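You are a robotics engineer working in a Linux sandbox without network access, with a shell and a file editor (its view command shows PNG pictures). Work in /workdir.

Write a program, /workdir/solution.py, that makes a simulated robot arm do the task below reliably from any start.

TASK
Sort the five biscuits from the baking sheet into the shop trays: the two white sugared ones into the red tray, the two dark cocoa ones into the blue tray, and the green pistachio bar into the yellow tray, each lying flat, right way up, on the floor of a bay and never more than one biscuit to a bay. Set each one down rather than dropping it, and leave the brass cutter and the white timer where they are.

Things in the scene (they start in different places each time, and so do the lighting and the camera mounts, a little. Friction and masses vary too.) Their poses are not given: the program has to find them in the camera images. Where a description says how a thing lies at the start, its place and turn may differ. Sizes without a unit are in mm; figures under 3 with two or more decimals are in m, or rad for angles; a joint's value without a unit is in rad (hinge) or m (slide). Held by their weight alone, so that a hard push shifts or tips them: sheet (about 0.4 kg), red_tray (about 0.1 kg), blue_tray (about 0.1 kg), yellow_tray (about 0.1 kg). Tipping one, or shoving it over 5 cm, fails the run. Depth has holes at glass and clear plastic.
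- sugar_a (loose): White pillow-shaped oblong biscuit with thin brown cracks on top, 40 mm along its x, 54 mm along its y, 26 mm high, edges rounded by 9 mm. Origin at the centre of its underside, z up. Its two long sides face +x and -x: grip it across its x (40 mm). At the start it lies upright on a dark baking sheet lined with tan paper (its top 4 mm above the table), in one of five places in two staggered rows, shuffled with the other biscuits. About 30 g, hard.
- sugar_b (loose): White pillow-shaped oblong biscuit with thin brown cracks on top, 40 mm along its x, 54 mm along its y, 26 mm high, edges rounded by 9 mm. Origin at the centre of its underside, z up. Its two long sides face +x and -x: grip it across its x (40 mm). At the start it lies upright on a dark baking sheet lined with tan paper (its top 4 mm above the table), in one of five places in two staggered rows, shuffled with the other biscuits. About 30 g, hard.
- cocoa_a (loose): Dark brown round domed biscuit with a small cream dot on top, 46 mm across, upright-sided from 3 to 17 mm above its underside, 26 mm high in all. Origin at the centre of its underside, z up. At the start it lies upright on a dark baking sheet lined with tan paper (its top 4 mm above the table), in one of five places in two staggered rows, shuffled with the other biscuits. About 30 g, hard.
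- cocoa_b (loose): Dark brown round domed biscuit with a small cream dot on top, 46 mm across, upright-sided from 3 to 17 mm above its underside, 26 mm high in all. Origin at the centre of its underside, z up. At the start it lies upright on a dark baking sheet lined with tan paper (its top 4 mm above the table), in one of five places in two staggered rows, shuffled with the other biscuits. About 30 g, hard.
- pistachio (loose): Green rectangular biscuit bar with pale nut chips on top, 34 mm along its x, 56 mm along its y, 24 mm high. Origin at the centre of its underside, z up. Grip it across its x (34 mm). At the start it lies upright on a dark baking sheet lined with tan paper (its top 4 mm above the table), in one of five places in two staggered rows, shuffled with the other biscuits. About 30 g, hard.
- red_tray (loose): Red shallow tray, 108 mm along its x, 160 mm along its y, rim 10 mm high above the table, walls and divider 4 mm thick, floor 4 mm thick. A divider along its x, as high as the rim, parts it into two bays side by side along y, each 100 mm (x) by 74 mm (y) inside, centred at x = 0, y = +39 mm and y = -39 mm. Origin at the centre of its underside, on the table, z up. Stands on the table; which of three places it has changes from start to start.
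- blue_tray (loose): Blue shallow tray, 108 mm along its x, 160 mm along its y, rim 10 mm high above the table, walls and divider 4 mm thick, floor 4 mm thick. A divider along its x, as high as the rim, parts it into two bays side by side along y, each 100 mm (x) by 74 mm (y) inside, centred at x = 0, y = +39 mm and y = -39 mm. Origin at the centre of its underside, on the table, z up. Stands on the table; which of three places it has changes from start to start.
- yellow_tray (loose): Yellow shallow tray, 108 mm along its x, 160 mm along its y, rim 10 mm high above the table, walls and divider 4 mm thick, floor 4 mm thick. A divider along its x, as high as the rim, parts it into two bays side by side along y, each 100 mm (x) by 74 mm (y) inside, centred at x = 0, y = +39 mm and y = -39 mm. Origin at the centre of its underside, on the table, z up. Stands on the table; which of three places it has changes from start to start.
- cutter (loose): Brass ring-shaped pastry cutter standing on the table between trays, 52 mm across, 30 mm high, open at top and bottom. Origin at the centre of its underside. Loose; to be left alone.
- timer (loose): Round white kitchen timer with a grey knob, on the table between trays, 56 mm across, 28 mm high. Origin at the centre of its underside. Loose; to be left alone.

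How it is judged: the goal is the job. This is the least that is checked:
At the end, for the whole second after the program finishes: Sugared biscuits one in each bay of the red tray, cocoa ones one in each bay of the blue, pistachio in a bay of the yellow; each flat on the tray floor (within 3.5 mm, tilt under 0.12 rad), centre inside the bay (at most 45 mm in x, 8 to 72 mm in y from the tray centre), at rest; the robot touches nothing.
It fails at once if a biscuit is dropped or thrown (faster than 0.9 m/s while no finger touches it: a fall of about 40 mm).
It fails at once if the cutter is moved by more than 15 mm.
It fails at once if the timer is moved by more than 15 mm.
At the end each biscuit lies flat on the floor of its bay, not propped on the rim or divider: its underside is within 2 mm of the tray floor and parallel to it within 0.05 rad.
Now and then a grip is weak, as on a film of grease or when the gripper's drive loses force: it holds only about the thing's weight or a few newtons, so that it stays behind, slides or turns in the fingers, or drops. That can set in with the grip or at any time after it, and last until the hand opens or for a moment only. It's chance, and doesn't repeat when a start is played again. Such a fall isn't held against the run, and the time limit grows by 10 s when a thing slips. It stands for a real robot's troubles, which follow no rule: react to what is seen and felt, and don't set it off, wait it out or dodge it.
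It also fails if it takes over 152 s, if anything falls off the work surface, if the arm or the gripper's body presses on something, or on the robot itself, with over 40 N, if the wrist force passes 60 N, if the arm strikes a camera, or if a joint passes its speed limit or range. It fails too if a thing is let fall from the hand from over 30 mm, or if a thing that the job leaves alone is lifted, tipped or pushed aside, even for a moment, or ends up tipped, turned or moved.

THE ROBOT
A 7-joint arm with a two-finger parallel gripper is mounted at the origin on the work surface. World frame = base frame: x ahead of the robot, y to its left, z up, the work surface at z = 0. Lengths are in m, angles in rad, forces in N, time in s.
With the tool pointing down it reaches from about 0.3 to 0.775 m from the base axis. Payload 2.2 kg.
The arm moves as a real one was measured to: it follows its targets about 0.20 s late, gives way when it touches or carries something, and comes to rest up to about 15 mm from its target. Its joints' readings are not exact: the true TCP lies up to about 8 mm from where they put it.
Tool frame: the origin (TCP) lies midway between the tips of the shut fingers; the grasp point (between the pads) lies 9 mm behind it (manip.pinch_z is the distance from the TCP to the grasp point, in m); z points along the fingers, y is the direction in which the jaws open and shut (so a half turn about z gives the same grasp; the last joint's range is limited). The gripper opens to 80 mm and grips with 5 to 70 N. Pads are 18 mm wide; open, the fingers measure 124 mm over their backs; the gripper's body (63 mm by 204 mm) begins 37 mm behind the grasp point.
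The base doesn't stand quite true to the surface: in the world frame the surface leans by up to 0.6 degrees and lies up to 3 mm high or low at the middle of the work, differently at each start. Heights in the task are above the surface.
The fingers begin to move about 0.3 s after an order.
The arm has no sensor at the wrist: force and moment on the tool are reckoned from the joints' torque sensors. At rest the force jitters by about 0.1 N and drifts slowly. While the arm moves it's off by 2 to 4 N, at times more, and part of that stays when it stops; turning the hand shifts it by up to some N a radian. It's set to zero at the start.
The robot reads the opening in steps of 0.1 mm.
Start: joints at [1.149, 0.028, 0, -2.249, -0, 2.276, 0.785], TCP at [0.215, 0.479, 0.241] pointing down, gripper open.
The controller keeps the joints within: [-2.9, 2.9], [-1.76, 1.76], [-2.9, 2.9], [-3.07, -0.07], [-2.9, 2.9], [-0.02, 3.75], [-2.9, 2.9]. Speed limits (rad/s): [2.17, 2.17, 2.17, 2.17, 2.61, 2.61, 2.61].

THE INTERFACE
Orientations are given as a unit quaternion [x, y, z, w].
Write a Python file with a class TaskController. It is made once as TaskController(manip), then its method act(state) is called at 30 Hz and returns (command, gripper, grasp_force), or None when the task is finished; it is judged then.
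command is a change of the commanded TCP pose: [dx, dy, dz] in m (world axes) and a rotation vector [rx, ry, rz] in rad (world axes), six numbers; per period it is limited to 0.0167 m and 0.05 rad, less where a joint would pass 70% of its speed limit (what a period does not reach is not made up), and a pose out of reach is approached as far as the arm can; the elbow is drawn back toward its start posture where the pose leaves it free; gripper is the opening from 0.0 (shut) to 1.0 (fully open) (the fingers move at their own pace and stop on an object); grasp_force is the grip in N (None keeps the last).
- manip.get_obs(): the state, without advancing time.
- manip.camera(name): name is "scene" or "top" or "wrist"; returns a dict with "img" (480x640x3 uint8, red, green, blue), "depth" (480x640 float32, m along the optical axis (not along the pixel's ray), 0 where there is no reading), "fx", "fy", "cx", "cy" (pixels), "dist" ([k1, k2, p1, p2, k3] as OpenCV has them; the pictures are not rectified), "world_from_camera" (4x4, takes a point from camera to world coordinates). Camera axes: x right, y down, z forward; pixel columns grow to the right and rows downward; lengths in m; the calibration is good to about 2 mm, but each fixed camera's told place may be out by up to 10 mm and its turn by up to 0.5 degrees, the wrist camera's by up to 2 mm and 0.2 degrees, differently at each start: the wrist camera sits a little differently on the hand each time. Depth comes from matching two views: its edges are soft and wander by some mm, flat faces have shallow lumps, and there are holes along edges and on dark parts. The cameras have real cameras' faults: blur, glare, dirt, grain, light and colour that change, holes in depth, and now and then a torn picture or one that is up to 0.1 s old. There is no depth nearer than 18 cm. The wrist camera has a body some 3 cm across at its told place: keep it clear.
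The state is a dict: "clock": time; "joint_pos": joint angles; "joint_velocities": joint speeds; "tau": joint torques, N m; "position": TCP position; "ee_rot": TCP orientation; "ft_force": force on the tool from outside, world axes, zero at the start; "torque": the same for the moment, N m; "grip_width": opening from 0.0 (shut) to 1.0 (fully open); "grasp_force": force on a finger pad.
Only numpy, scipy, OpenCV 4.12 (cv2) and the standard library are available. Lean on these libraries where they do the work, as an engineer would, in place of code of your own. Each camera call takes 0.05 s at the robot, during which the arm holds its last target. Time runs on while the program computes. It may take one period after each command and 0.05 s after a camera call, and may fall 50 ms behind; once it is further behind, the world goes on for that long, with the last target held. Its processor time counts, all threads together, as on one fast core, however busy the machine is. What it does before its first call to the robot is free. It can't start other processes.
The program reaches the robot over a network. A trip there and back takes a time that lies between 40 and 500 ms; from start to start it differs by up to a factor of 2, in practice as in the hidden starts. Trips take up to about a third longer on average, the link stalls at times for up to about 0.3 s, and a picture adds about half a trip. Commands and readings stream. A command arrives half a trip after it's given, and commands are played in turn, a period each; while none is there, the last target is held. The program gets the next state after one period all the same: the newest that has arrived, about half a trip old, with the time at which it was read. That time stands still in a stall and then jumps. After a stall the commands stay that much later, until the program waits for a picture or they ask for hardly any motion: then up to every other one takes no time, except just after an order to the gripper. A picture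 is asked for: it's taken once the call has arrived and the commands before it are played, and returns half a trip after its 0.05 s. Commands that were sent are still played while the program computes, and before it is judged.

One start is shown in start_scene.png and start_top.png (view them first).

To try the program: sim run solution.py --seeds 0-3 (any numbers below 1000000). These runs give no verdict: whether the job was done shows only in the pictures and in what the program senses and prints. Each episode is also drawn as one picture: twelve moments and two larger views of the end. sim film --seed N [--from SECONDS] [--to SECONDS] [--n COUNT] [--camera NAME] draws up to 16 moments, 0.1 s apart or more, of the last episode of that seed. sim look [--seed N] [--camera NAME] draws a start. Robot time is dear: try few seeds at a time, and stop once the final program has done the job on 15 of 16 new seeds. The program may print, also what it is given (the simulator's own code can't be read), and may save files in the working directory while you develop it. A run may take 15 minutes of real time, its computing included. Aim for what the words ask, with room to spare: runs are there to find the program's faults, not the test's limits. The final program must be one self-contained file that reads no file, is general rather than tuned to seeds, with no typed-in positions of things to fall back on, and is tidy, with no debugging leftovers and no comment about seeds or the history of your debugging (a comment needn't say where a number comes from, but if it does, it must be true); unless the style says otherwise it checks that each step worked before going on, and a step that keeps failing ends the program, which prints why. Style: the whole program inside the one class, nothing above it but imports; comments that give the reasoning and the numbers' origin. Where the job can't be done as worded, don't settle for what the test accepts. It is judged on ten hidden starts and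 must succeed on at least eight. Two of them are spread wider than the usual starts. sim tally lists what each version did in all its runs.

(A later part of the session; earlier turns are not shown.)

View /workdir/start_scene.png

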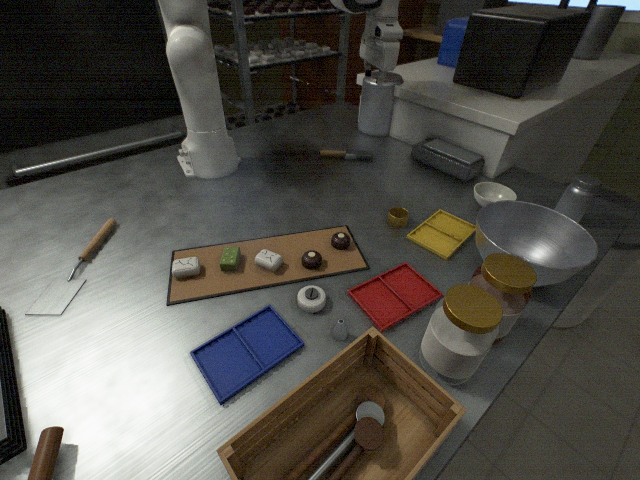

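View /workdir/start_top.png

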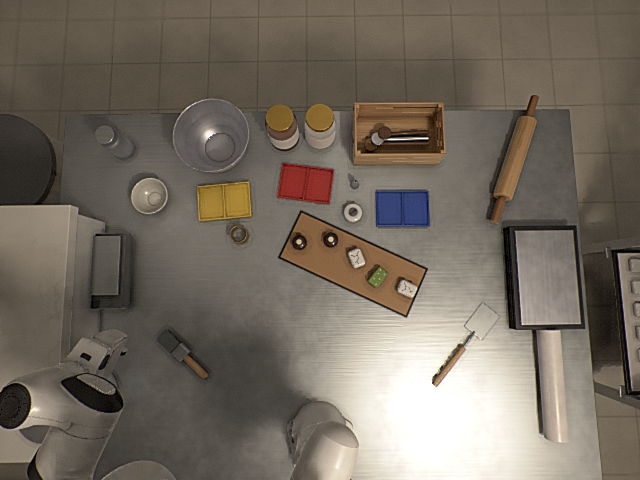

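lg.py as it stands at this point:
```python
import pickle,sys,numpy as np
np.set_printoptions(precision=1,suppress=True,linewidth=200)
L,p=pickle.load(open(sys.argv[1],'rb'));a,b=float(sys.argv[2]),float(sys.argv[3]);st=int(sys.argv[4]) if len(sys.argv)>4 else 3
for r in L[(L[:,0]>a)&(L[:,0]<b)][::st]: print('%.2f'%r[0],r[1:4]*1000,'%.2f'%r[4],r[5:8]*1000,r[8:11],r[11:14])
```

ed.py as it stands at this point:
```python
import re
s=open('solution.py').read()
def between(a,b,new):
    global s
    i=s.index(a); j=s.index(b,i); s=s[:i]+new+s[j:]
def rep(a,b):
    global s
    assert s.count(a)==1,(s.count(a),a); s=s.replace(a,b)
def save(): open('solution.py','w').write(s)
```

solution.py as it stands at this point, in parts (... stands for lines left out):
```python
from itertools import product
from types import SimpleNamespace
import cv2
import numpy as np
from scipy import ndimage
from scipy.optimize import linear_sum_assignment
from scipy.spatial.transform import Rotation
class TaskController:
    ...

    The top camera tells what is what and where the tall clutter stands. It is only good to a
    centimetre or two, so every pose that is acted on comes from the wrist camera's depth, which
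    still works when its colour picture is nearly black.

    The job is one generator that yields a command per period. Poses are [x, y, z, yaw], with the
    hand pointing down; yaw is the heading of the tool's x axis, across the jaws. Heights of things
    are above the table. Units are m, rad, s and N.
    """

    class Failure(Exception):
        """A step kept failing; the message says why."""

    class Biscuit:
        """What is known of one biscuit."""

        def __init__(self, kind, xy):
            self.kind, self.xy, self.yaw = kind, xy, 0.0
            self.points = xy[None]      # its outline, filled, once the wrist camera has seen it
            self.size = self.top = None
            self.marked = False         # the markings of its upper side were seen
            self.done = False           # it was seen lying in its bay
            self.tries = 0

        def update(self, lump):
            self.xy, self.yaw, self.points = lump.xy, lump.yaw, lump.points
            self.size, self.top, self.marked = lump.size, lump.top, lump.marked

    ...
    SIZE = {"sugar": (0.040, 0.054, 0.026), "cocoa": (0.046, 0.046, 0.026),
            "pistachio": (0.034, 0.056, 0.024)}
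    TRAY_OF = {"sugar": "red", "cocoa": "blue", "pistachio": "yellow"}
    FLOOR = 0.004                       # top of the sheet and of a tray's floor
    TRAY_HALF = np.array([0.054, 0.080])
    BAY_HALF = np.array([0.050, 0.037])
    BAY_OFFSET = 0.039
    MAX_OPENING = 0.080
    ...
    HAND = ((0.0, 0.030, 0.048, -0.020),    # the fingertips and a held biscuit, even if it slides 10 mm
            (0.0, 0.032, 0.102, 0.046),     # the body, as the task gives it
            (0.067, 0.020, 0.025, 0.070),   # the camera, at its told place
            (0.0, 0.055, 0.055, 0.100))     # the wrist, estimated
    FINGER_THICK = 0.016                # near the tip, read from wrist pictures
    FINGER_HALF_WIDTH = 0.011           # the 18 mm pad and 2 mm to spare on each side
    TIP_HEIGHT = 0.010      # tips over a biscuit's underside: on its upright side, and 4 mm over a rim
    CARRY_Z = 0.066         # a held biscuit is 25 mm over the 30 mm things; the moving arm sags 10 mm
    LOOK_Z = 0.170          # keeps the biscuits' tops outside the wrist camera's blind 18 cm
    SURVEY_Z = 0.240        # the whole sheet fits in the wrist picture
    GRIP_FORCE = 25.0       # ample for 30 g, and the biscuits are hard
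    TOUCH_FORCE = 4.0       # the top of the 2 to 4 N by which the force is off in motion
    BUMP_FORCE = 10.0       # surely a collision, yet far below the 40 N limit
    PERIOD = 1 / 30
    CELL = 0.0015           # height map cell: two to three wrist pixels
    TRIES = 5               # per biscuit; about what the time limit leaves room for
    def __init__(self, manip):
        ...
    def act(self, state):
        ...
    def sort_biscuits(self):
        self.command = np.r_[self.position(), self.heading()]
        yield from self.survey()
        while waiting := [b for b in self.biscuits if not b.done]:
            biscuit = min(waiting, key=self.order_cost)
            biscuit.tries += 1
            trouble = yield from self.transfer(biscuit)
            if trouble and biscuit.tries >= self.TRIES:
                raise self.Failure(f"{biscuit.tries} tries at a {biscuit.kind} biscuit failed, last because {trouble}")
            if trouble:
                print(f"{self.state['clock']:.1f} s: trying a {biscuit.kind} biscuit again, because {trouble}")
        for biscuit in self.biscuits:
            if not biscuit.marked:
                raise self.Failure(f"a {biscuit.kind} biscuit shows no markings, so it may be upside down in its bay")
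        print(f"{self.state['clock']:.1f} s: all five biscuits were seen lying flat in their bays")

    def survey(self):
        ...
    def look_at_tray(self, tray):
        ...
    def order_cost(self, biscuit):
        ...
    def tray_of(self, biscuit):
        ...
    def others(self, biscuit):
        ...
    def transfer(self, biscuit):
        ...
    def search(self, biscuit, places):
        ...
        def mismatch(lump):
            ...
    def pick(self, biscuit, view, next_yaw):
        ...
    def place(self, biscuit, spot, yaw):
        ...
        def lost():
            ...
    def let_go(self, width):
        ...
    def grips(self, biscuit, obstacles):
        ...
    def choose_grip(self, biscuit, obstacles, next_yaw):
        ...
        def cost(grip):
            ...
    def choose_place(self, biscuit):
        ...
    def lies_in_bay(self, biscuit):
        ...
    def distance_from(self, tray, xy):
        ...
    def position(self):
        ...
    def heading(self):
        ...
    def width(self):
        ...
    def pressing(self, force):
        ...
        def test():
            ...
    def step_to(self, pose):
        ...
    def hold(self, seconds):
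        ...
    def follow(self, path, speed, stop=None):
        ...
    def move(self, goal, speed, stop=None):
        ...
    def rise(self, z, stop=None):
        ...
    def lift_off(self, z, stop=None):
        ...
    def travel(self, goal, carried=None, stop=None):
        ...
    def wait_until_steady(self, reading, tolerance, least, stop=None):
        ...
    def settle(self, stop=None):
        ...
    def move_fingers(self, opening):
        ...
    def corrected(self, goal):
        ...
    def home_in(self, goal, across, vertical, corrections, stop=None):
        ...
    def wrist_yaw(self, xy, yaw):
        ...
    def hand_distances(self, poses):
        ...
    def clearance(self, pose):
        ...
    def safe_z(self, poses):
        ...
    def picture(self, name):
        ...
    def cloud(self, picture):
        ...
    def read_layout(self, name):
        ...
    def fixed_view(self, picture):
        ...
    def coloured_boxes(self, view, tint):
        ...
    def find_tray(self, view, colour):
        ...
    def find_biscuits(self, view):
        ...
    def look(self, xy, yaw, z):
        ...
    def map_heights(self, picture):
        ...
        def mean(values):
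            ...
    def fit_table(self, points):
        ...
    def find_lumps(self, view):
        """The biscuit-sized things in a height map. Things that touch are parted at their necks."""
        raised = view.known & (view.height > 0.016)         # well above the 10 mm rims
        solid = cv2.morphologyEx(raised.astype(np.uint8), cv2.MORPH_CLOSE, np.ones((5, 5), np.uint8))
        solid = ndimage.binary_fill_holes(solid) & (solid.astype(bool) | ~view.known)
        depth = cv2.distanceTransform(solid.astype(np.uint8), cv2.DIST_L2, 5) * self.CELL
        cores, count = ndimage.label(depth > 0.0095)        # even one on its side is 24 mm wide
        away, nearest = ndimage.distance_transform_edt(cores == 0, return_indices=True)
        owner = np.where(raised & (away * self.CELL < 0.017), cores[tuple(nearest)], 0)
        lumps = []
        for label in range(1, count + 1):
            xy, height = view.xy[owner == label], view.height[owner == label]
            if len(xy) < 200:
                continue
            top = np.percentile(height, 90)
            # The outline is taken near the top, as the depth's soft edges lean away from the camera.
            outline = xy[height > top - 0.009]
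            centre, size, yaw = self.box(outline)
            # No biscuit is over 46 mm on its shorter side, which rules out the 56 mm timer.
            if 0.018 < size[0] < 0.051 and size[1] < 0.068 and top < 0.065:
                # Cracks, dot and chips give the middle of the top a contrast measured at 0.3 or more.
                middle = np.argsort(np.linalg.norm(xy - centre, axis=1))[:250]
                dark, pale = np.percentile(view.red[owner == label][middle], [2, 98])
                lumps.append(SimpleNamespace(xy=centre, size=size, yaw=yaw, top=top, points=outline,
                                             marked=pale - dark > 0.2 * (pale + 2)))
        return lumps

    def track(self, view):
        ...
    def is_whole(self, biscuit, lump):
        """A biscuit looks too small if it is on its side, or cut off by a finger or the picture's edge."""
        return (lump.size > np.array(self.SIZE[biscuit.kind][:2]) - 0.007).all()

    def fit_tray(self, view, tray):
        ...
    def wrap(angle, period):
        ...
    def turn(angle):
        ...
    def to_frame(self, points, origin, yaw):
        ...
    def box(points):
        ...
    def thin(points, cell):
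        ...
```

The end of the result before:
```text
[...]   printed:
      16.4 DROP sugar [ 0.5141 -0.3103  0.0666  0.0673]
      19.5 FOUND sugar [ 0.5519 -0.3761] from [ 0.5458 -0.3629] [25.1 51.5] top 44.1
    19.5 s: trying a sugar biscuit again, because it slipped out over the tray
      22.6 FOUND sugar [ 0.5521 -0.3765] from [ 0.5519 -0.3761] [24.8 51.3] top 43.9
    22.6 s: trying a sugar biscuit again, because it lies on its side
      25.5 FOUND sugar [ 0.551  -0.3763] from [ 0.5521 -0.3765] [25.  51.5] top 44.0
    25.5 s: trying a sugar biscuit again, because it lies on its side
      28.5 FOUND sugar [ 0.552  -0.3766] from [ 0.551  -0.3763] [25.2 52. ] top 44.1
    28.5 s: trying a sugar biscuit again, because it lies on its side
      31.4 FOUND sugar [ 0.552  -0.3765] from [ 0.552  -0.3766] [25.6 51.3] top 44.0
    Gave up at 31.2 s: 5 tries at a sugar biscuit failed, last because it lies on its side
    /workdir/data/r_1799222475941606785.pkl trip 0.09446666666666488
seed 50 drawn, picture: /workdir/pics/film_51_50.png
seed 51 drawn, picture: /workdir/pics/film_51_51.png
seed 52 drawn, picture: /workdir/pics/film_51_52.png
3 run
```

```bash
cd /workdir; python3 lg.py data/r_1799222475941606785.pkl 16.2 18.4 3; sim film --seed 52 --from 16.6 --to 18.2 --n 16 --camera wrist
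```

View /workdir/pics/film_51_50.png

```text
16.21 [ 489.4 -275.5   66.6] 0.15 [ 460.6 -226.2   61.8] [ 0.7  0.6 -1.1] [39.7  4.7  0. ]
16.30 [ 501.7 -292.9   66.6] 0.11 [ 463.3 -234.3   65.3] [ 0.9  1.2 -1.6] [39.7  4.7  0. ]
16.41 [ 514.1 -310.3   66.6] 0.07 [ 470.6 -250.6   69.9] [-0.6  1.7  0.2] [39.7  4.7 43.7]
16.51 [ 526.4 -327.7   66.6] 0.02 [ 480.4 -268.4   72.9] [ 0.1  0.5 -0.8] [39.7  4.7 43.7]
16.61 [ 538.7 -345.2   66.6] -0.02 [ 491.4 -286.3   74.2] [ 0.8  0.5 -0.6] [39.7  4.7 43.7]
16.71 [ 549.8 -360.9   66.6] -0.06 [ 503.1 -303.7   74.2] [ 1.6  0.5 -0.9] [39.7  4.7  0. ]
16.81 [ 553.1 -365.5   66.6] -0.07 [ 515.1 -320.6   73.6] [ 1.  -0.2 -1.3] [39.8  0.   0. ]
16.91 [ 553.1 -365.5   58.9] -0.07 [ 527.2 -337.3   73.3] [ 0.9  0.6 -0.9] [43.  0.  0.]
17.01 [ 553.1 -365.5   47.2] -0.07 [ 537.7 -352.    72.5] [-0.2  0.4 -0.8] [43.6  0.   0. ]
17.11 [ 553.1 -365.5   36.6] -0.07 [ 543.9 -360.5   69.6] [ 0.4  0.9 -0.7] [39.7  0.   0. ]
17.21 [ 553.1 -365.5   35.6] -0.07 [ 546.  -363.2   62.4] [0.9 0.4 0.5] [30.4  0.   0. ]
17.31 [ 553.1 -365.5   35.6] -0.07 [ 545.4 -362.6   51.8] [1.6 1.1 1. ] [20.6  0.   0. ]
17.41 [ 553.1 -365.5   37.5] -0.07 [ 546.7 -363.9   46.7] [0.8 0.7 3.7] [10.6  1.2 80. ]
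17.51 [ 553.1 -365.5   51.9] -0.07 [ 548.1 -365.7   46.6] [-0.1  1.5  5.4] [ 2.1  2.5 80. ]
17.61 [ 553.1 -365.5   71.5] -0.07 [ 548.5 -366.3   46.7] [-0.6  1.9  4.9] [ 0.4  2.4 80. ]
17.71 [ 553.1 -365.5   91.1] -0.07 [ 549.1 -366.    46.9] [0.  1.7 0.3] [ 0.4  0.1 80. ]
17.81 [ 553.1 -365.5  110.6] -0.07 [ 551.1 -365.8   49.1] [ 1.2  1.2 -1.3] [ 2.1  0.  80. ]
17.91 [ 553.1 -365.5  129.9] -0.07 [ 553.5 -366.1   58.3] [ 1.   1.1 -1.7] [10.4  0.  80. ]
18.01 [ 553.1 -365.5  139.6] -0.07 [ 555.8 -366.9   75.2] [ 1.1  0.4 -1.8] [20.2  0.  80. ]
18.11 [ 553.  -365.5  140.6] -0.07 [ 557.6 -367.5   96.8] [ 0.4 -0.1 -2. ] [30.1  0.  80. ]
18.21 [ 552.2 -365.2  148.4] -0.07 [ 558.4 -367.6  118.4] [ 0.4  0.5 -1.3] [40.1  0.  80. ]
18.31 [ 549.9 -364.4  170.4] -0.07 [ 558.8 -367.6  134. ] [0.7 1.1 0.8] [50.  0. 80.]
picture: /workdir/pics/part_2_52.png
```

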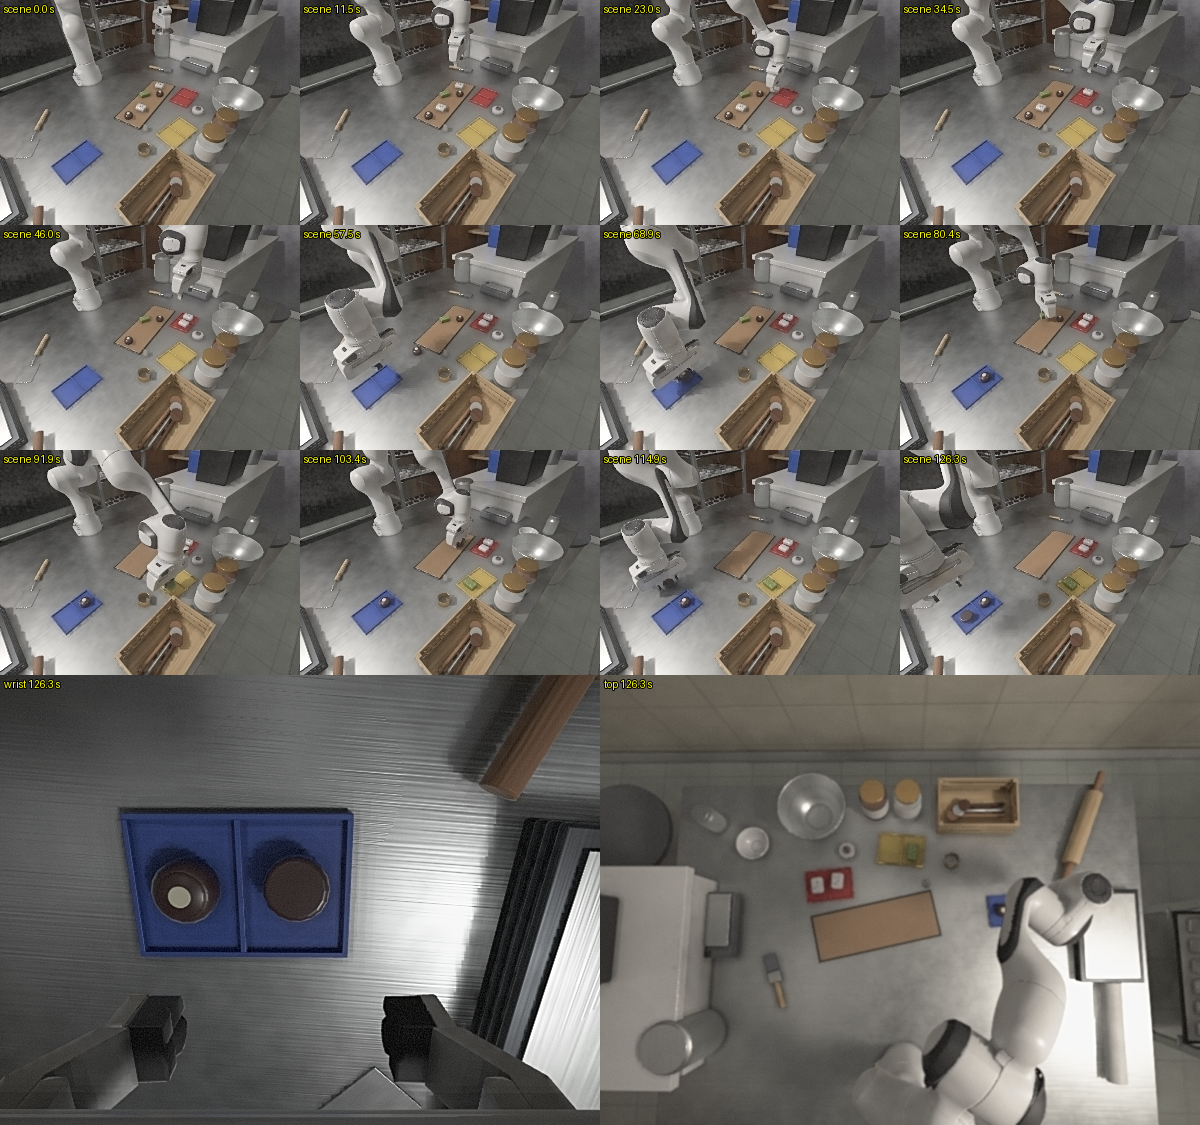

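```bash
cd /workdir; cat > e6.py <<'E'
from ed import *
rep('''            self.marked = False         # the markings of its upper side were seen
''','''            self.contrasts = []         # of the side that faces up, in each view of it
''')
rep('''            self.size, self.top, self.marked = lump.size, lump.top, lump.marked
''','''            self.size, self.top = lump.size, lump.top
            self.contrasts.append(lump.contrast)
''')
rep('''            if not biscuit.marked:
                raise self.Failure(f"a {biscuit.kind} biscuit shows no markings, so it may be upside down in its bay")
''','''            # A top's contrast was seen to vary by about 30% between views; an underside is plain.
            if biscuit.contrasts[-1] < 0.55 * biscuit.contrasts[0]:
                raise self.Failure(f"a {biscuit.kind} biscuit shows no markings, so it seems to lie upside down")
''')
rep("# Cracks, dot and chips give the middle of the top a contrast measured at 0.3 or more.","# The cracks, the dot and the chips all show best in red, in the middle of the top.")
rep("marked=pale - dark > 0.2 * (pale + 2)))","contrast=(pale - dark) / (pale + 2)))")
rep('''    are above the table. Units are m, rad, s and N.
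''','''    are above the table. Units are m, rad, s and N.

    A biscuit that slips out is found and picked up again. One that lands on its side or upside down
    is not turned back: the program ends and says so.
''')
save()
E
python3 e6.py; sed -i 's/b.marked/"c%.2f"%(b.contrasts[-1]\/b.contrasts[0])/' devtail.py
cat > t4.py <<'E'
import pickle,glob,cv2,numpy as np
from solution import TaskController as T
np.set_printoptions(precision=3,suppress=True,linewidth=170)
for f in sorted(glob.glob('data/r_*')):
    L,P=pickle.load(open(f,'rb'))
    t=T(None)
    if '6071591382' in f or '5932205002' in f:
      for n,p,st in P[1:]:
        t.state=st;v=t.map_heights(p)
        print(round(st['clock']),[(l.xy.round(2).tolist(),(l.size*1000).round().tolist(),round(float(l.contrast),2)) for l in t.find_lumps(v) if np.linalg.norm(l.xy-st['position'][:2])<.2 and l.size[1]<.048])
    print(f[-10:], next(t.coloured_boxes(t.fixed_view(P[0][1]),'tan'))[1],end=' ')
    held=(L[:,13]==0); g=None
    for i in range(1,len(L)):
        if held[i] and g is None and L[i,12]>20: g=i;w=False
        if g is not None:
            if not held[i]: g=None
            elif L[i,12]<18 and not w: w=True; print('| weak after %.1fs z%.0f minw %.0f'%(L[i,0]-L[g,0],L[i,7]*1000,L[i:i+30,11].min()),end=' ')
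    print()
E
python3 t4.py
```

```text
155398.pkl [0.155 0.415] 
301001.pkl [0.146 0.408] | weak after 0.2s z23 minw 0 
682161.pkl [0.151 0.409] 
831657.pkl [0.156 0.412] 
502036.pkl [0.151 0.411] | weak after 0.2s z19 minw 0 
054117.pkl [0.155 0.416] | weak after 3.0s z35 minw 40 
842440.pkl [0.153 0.413] 
462635.pkl [0.155 0.415] 
2 []
5 []
7 []
9 [([0.49, -0.15], [41.0, 42.0], 0.75), ([0.53, 0.06], [41.0, 42.0], 0.72)]
11 [([0.53, 0.06], [43.0, 44.0], 0.71)]
19 [([0.63, 0.06], [40.0, 42.0], 0.74)]
21 [([0.63, 0.06], [42.0, 44.0], 0.72)]
34 [([0.71, 0.06], [42.0, 44.0], 0.7)]
36 [([0.49, -0.15], [43.0, 43.0], 0.71)]
45 [([0.7, 0.15], [41.0, 42.0], 0.72), ([0.71, 0.06], [42.0, 44.0], 0.74)]
47 [([0.7, 0.15], [42.0, 42.0], 0.72), ([0.71, 0.06], [42.0, 44.0], 0.75)]
58 [([0.7, 0.13], [42.0, 44.0], 0.72), ([0.71, 0.06], [42.0, 42.0], 0.74)]
60 [([0.46, 0.13], [38.0, 38.0], 0.38)]
69 []
71 []
71 []
72 []
73 []
74 []
75 []
76 []
77 []
78 []
79 []
80 []
81 []
205002.pkl [0.156 0.416] | weak after 0.2s z76 minw 0 | weak after 0.2s z71 minw 0 | weak after 0.2s z65 minw 0 
606785.pkl [0.152 0.403] | weak after 0.2s z16 minw 40 
3 [([0.7, 0.2], [21.0, 39.0], 0.76)]
5 [([0.5, 0.02], [24.0, 26.0], 0.56)]
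7 []
10 [([0.47, 0.17], [42.0, 42.0], 0.84), ([0.48, -0.07], [42.0, 42.0], 0.76)]
11 [([0.48, 0.18], [42.0, 43.0], 0.79)]
20 []
21 [([0.48, 0.18], [38.0, 43.0], 0.82)]
34 []
36 [([0.47, 0.17], [40.0, 44.0], 0.85), ([0.48, -0.07], [43.0, 44.0], 0.79)]
45 []
47 []
48 []
51 [([0.48, -0.07], [42.0, 44.0], 0.82)]
59 [([0.48, -0.16], [41.0, 43.0], 0.83)]
61 [([0.49, -0.15], [42.0, 44.0], 0.82)]
73 [([0.51, -0.33], [42.0, 44.0], 0.8)]
75 [([0.47, 0.18], [42.0, 43.0], 0.86)]
85 []
87 []
98 []
100 [([0.48, 0.18], [42.0, 43.0], 0.8), ([0.58, 0.3], [30.0, 38.0], 0.4)]
110 [([0.36, -0.33], [44.0, 45.0], 0.35), ([0.51, -0.33], [40.0, 44.0], 0.81)]
112 [([0.36, -0.33], [44.0, 47.0], 0.24)]
125 [([0.5, -0.33], [42.0, 44.0], 0.82), ([0.52, -0.41], [44.0, 45.0], 0.26)]
591382.pkl [0.155 0.413] | weak after 0.2s z77 minw 0 | weak after 0.2s z73 minw 0 | weak after 0.2s z64 minw 0 | weak after 0.4s z72 minw 0 | weak after 0.2s z15 minw 34 | weak after 1.2s z57 minw 44 | weak after 0.2s z72 minw 0 
463131.pkl [0.155 0.411]
```

```bash
cd /workdir; cat > e7.py <<'E'
from ed import *
rep('''        return (lump.size > np.array(self.SIZE[biscuit.kind][:2]) - 0.007).all()''','''        slack = 0.010 if biscuit.kind == "cocoa" else 0.007     # the dome's outline measures 3 mm small
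        return (lump.size > np.array(self.SIZE[biscuit.kind][:2]) - slack).all()''')
rep("# No biscuit is over 46 mm on its shorter side, which rules out the 56 mm timer.","# However it lies, no biscuit is over 46 mm on its shorter side or 56 mm on its longer.")
save()
E
python3 e7.py; awk 'length>120{print FILENAME": "FNR}' solution.py; sim run solution.py --seeds 100-107
```

```text
seed 100: ran (88.82 s, 0.98 s of it while the program computed)
  peaks (forces smoothed over 0.04 s; joint_speed as a share of its limit): {'wrist_N': 3.71, 'joint_speed': 0.6}
  printed:
    87.4 s: all five biscuits were seen lying flat in their bays
seed 101: ran (96.12 s, 1.12 s of it while the program computed)
  peaks (forces smoothed over 0.04 s; joint_speed as a share of its limit): {'wrist_N': 5.16, 'joint_speed': 0.65}
  printed:
    33.8 s: trying a cocoa biscuit again, because it slipped out on the way
    94.7 s: all five biscuits were seen lying flat in their bays
seed 102: ran (88.24 s, 0.93 s of it while the program computed)
  peaks (forces smoothed over 0.04 s; joint_speed as a share of its limit): {'wrist_N': 6.35, 'joint_speed': 0.67}
  printed:
    86.8 s: all five biscuits were seen lying flat in their bays
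seed 103: ran (96.07 s, 1.2 s of it while the program computed)
  peaks (forces smoothed over 0.04 s; joint_speed as a share of its limit): {'wrist_N': 5.15, 'joint_speed': 0.62}
  printed:
    94.7 s: all five biscuits were seen lying flat in their bays
seed 104: ran (90.48 s, 1.03 s of it while the program computed)
  peaks (forces smoothed over 0.04 s; joint_speed as a share of its limit): {'wrist_N': 3.65, 'joint_speed': 0.58}
  printed:
    89.0 s: all five biscuits were seen lying flat in their bays
seed 105: ran (91.53 s, 1.19 s of it while the program computed)
  peaks (forces smoothed over 0.04 s; joint_speed as a share of its limit): {'wrist_N': 3.78, 'joint_speed': 0.61}
  printed:
    90.1 s: all five biscuits were seen lying flat in their bays
seed 106: ran (101.15 s, 1.24 s of it while the program computed)
  peaks (forces smoothed over 0.04 s; joint_speed as a share of its limit): {'wrist_N': 4.35, 'joint_speed': 0.55}
  printed:
    18.9 s: trying a pistachio biscuit again, because it slipped out on the way
    99.8 s: all five biscuits were seen lying flat in their bays
seed 107: ran (86.14 s, 1.09 s of it while the program computed)
  peaks (forces smoothed over 0.04 s; joint_speed as a share of its limit): {'wrist_N': 3.72, 'joint_speed': 0.58}
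  printed:
    84.7 s: all five biscuits were seen lying flat in their bays
seed 100 drawn, picture: /workdir/pics/film_59_100.png
seed 101 drawn, picture: /workdir/pics/film_59_101.png
seed 102 drawn, picture: /workdir/pics/film_59_102.png
seed 103 drawn, picture: /workdir/pics/film_59_103.png
seed 104 drawn, picture: /workdir/pics/film_59_104.png
seed 105 drawn, picture: /workdir/pics/film_59_105.png
seed 106 drawn, picture: /workdir/pics/film_59_106.png
seed 107 drawn, picture: /workdir/pics/film_59_107.png
8 run
```

```bash
cd /workdir; sim run solution.py --seeds 108-115; cat > tile.py <<'E'
import cv2,glob,numpy as np
for k,a in enumerate((100,108)):
    T=[]
    for s in range(a,a+8):
        im=cv2.imread(sorted(glob.glob(f'pics/film_*_{s}.png'))[-1])
        z=lambda c:cv2.resize(c[45:210,20:280],None,fx=1.8,fy=1.8,interpolation=cv2.INTER_CUBIC)
        first,last=z(im[:225,:300]),z(im[450:675,900:]); top=cv2.resize(im[780:980,700:1080],None,fx=1.485,fy=1.485,interpolation=cv2.INTER_CUBIC)[:297]
        t=np.hstack([first,last,top]);cv2.putText(t,str(s),(5,20),0,.7,(0,255,255),2);T.append(t)
    for h in (0,1): cv2.imwrite(f'fin{2*k+h}.png',np.vstack(T[4*h:4*h+4]))
E
python3 tile.py
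```

View /workdir/fin0.png

View /workdir/fin1.png

View /workdir/fin2.png

View /workdir/fin3.png

```text
seed 108: ran (88.97 s, 1.14 s of it while the program computed)
  peaks (forces smoothed over 0.04 s; joint_speed as a share of its limit): {'wrist_N': 3.69, 'joint_speed': 0.64}
  printed:
    87.6 s: all five biscuits were seen lying flat in their bays
seed 109: ran (104.54 s, 1.43 s of it while the program computed)
  peaks (forces smoothed over 0.04 s; joint_speed as a share of its limit): {'wrist_N': 3.91, 'joint_speed': 0.61}
  printed:
    47.5 s: trying a cocoa biscuit again, because it slipped out on the way
    87.8 s: trying a cocoa biscuit again, because it slipped out on the way
    103.1 s: all five biscuits were seen lying flat in their bays
seed 110: ran (87.86 s, 1.16 s of it while the program computed)
  peaks (forces smoothed over 0.04 s; joint_speed as a share of its limit): {'wrist_N': 3.61, 'joint_speed': 0.57}
  printed:
    86.4 s: all five biscuits were seen lying flat in their bays
seed 111: ran (91.4 s, 1.1 s of it while the program computed)
  peaks (forces smoothed over 0.04 s; joint_speed as a share of its limit): {'wrist_N': 3.44, 'joint_speed': 0.65}
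  printed:
    90.0 s: all five biscuits were seen lying flat in their bays
seed 112: ran (83.91 s, 1.16 s of it while the program computed)
  peaks (forces smoothed over 0.04 s; joint_speed as a share of its limit): {'wrist_N': 4.5, 'joint_speed': 0.63}
  printed:
    82.5 s: all five biscuits were seen lying flat in their bays
seed 113: ran (86.02 s, 1.21 s of it while the program computed)
  peaks (forces smoothed over 0.04 s; joint_speed as a share of its limit): {'wrist_N': 4.13, 'joint_speed': 0.55}
  printed:
    84.6 s: all five biscuits were seen lying flat in their bays
seed 114: ran (86.97 s, 1.09 s of it while the program computed)
  peaks (forces smoothed over 0.04 s; joint_speed as a share of its limit): {'wrist_N': 5.07, 'joint_speed': 0.64}
  printed:
    85.5 s: all five biscuits were seen lying flat in their bays
seed 115: ran (92.58 s, 0.94 s of it while the program computed)
  peaks (forces smoothed over 0.04 s; joint_speed as a share of its limit): {'wrist_N': 2.82, 'joint_speed': 0.62}
  printed:
    91.2 s: all five biscuits were seen lying flat in their bays
seed 108 drawn, picture: /workdir/pics/film_67_108.png
seed 109 drawn, picture: /workdir/pics/film_67_109.png
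seed 110 drawn, picture: /workdir/pics/film_67_110.png
seed 111 drawn, picture: /workdir/pics/film_67_111.png
seed 112 drawn, picture: /workdir/pics/film_67_112.png
seed 113 drawn, picture: /workdir/pics/film_67_113.png
seed 114 drawn, picture: /workdir/pics/film_67_114.png
seed 115 drawn, picture: /workdir/pics/film_67_115.png
8 run
```

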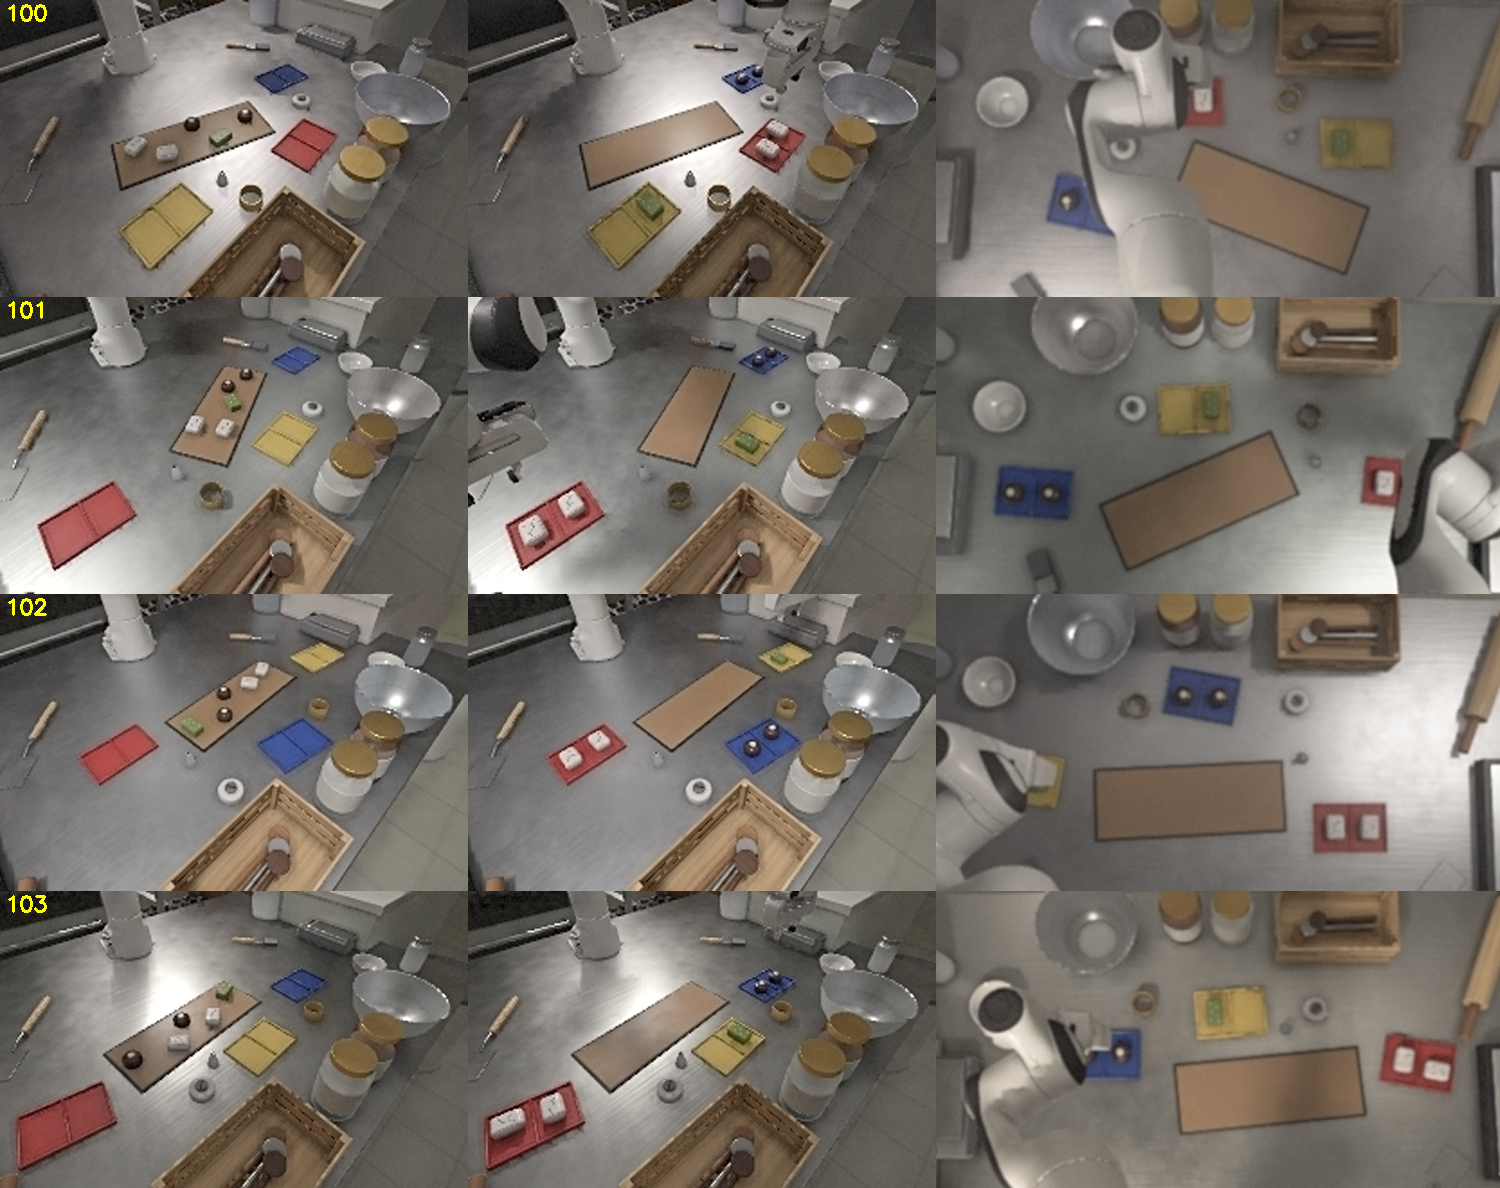

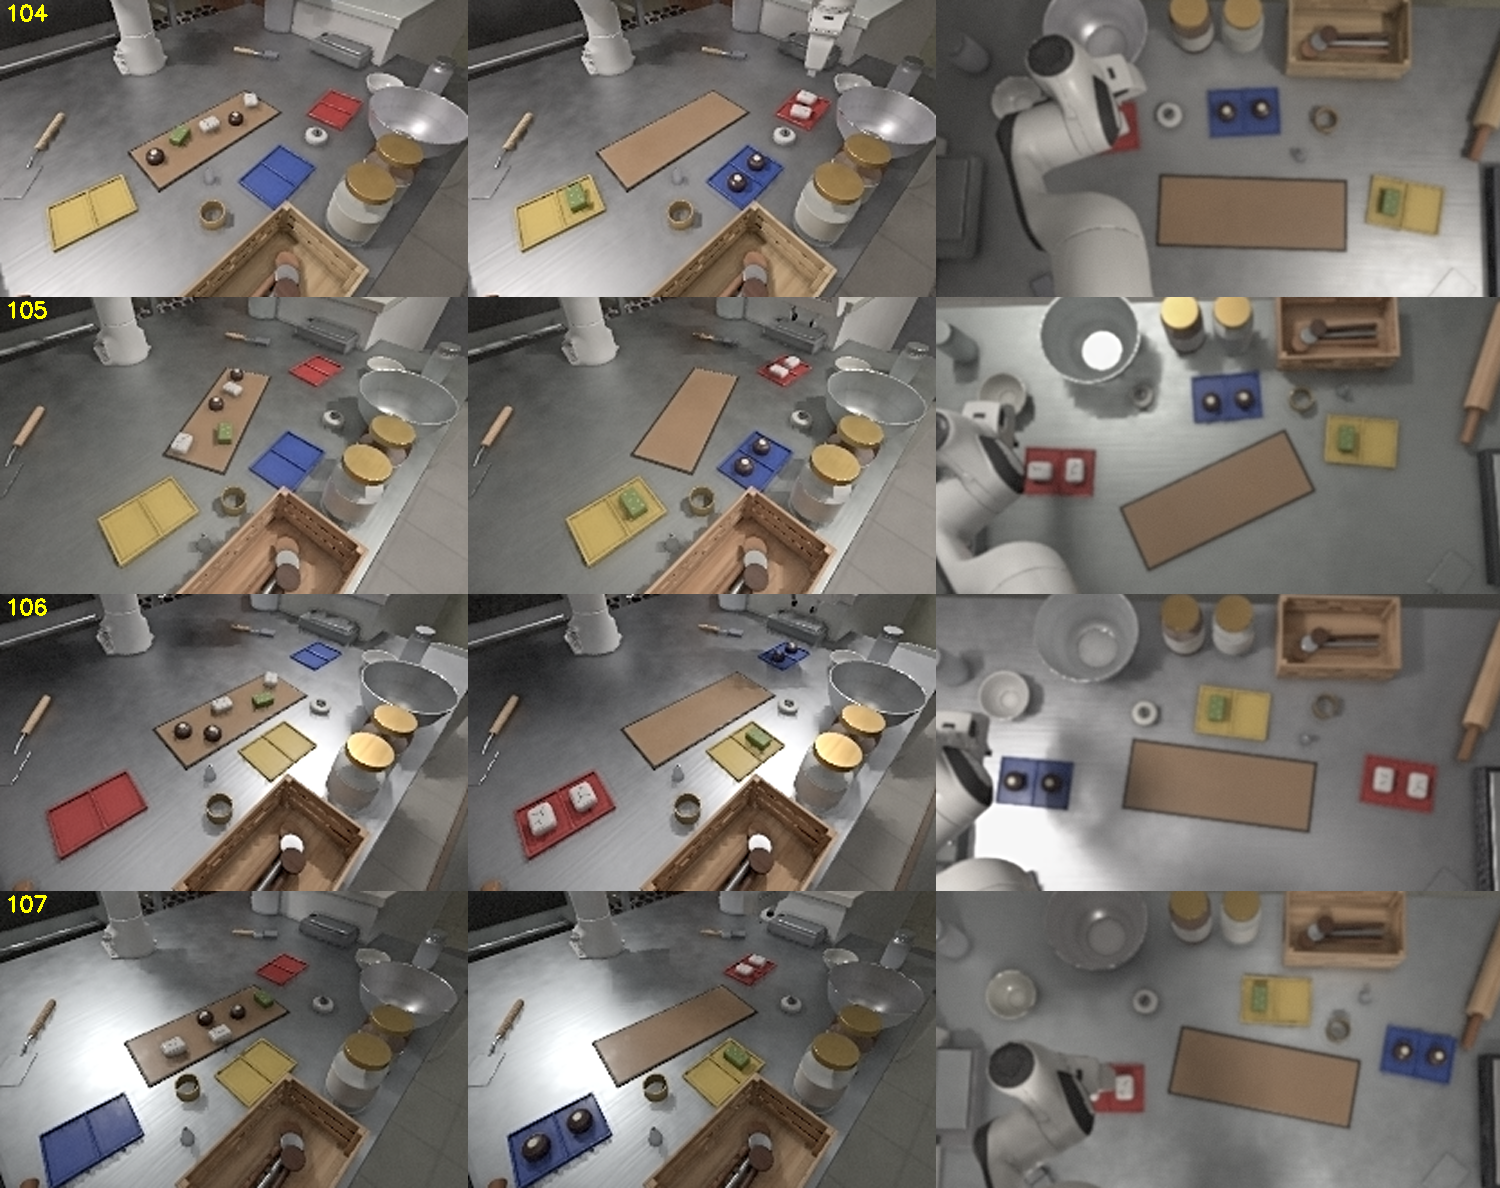

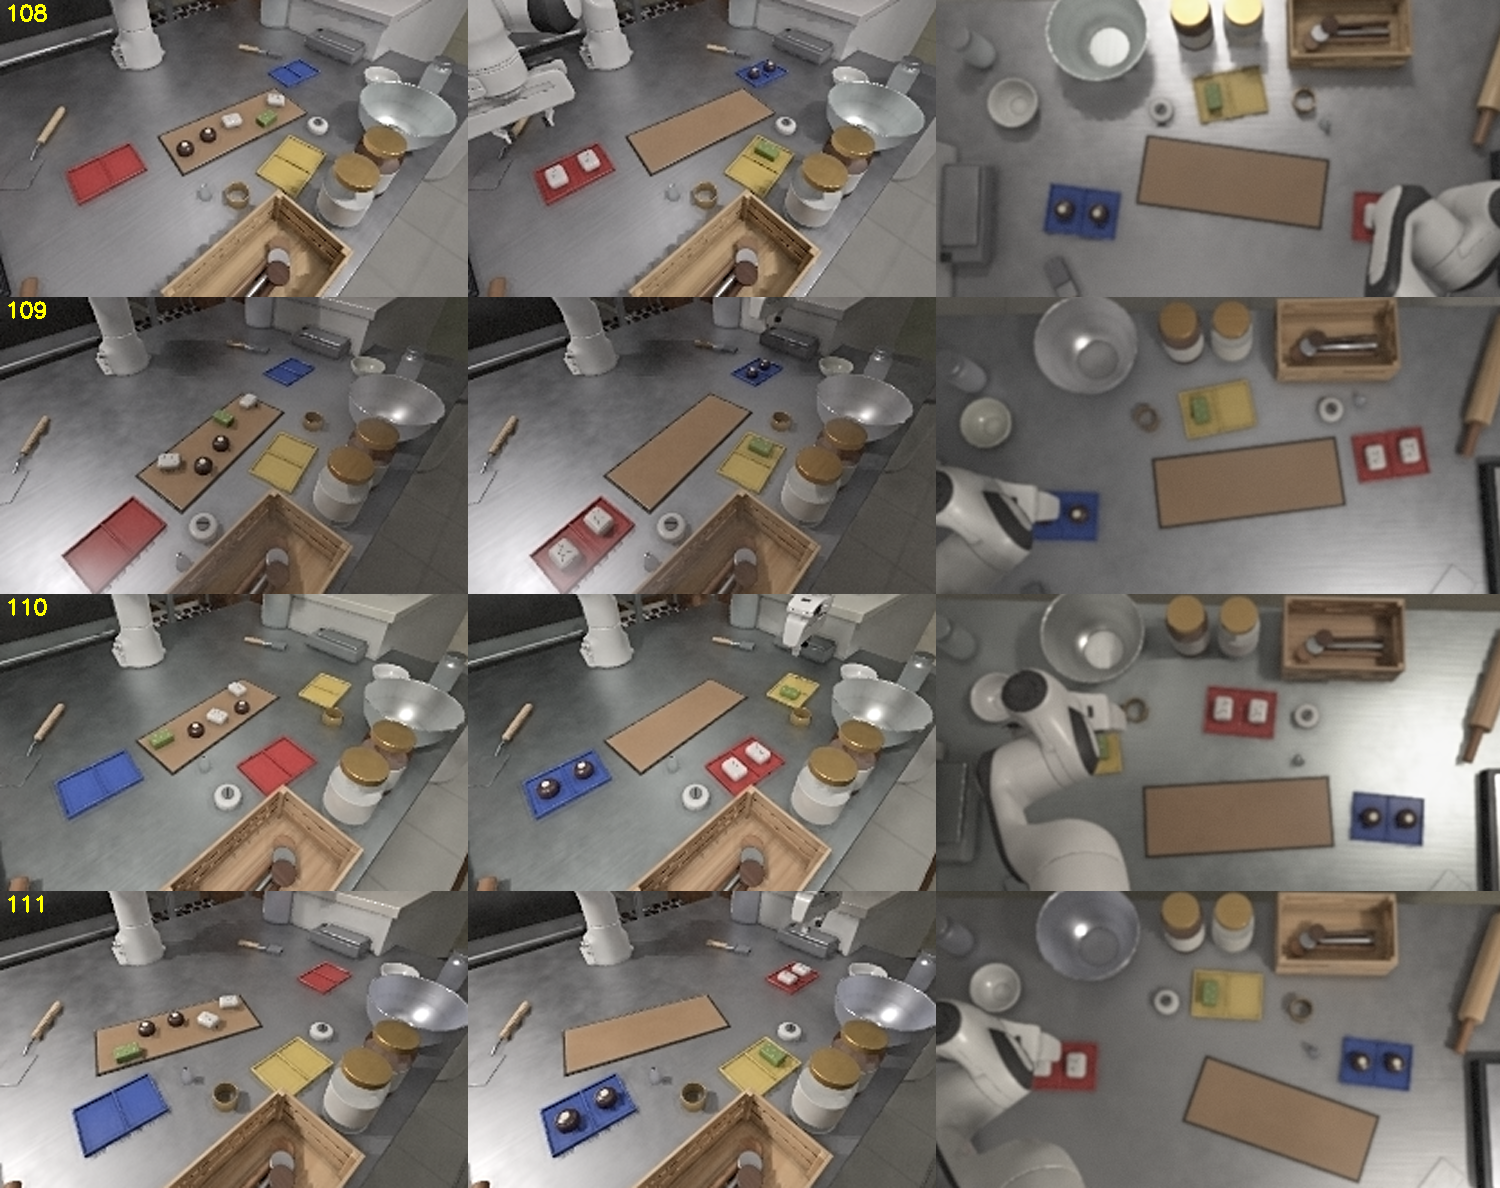

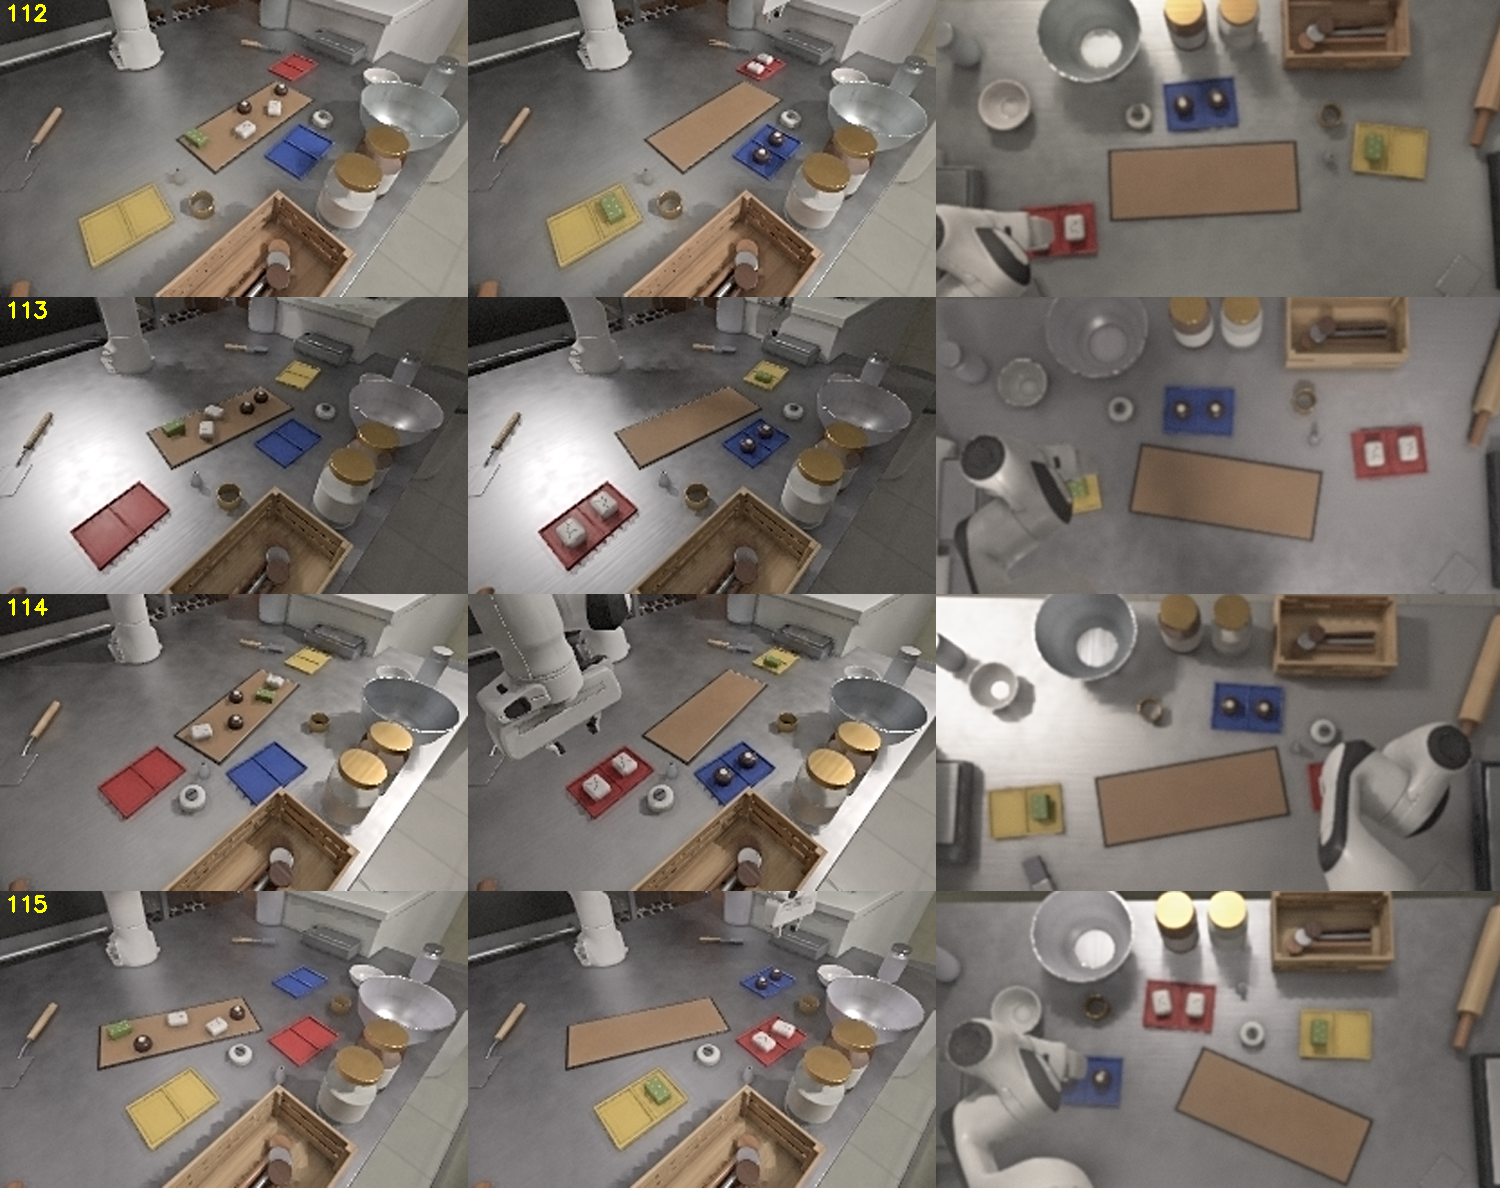

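```bash
cd /workdir; sim tally | tail -30; grep -nE "open\(|seed|pickle|print\(" solution.py; wc -l solution.py; rm -rf data __pycache__ e[1-7].py ed.py t[1-4].py v*.py dev*.py inject.py lag.py lg.py snap.py probe.py tile.py [wd][012].png m.png m2.png h.png fin?.png; ls
```

```text
version 1, probe.py: 3 runs, on seeds 1-3; peak wrist force 1 N, highest fall 0 mm, largest shift of a thing to be left alone 0 mm
version 2, snap.py: 24 runs, on seeds 10-33; peak wrist force 0 N, highest fall 0 mm, largest shift of a thing to be left alone 0 mm
version 3, dev.py: 2 runs, on seeds 1-2; peak wrist force 52 N, highest fall 38 mm, largest shift of a thing to be left alone 0 mm
version 4, dev.py: 6 runs, on seeds 2-7; peak wrist force 5 N, highest fall 0 mm, largest shift of a thing to be left alone 0 mm
version 5, devi.py: 4 runs, on seeds 10-13; peak wrist force 6 N, highest fall 46 mm, largest shift of a thing to be left alone 0 mm
version 6, dev.py: 8 runs, on seeds 40-47; peak wrist force 4 N, highest fall 0 mm, largest shift of a thing to be left alone 0 mm
version 7, devi.py: 3 runs, on seeds 50-52; peak wrist force 17 N, highest fall 49 mm, largest shift of a thing to be left alone 0 mm
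version 8, devl.py: 1 runs, on seeds 53; peak wrist force 3 N, highest fall 0 mm, largest shift of a thing to be left alone 0 mm
version 9, solution.py as it stands: 16 runs, on seeds 100-115; peak wrist force 6 N, highest fall 0 mm, largest shift of a thing to be left alone 0 mm
95:            print(f"Gave up at {state['clock']:.1f} s: {failure}")
111:                print(f"{self.state['clock']:.1f} s: trying a {biscuit.kind} biscuit again, because {trouble}")
116:        print(f"{self.state['clock']:.1f} s: all five biscuits were seen lying flat in their bays")
844 solution.py
pics
solution.py
start_scene.png
start_top.png
```

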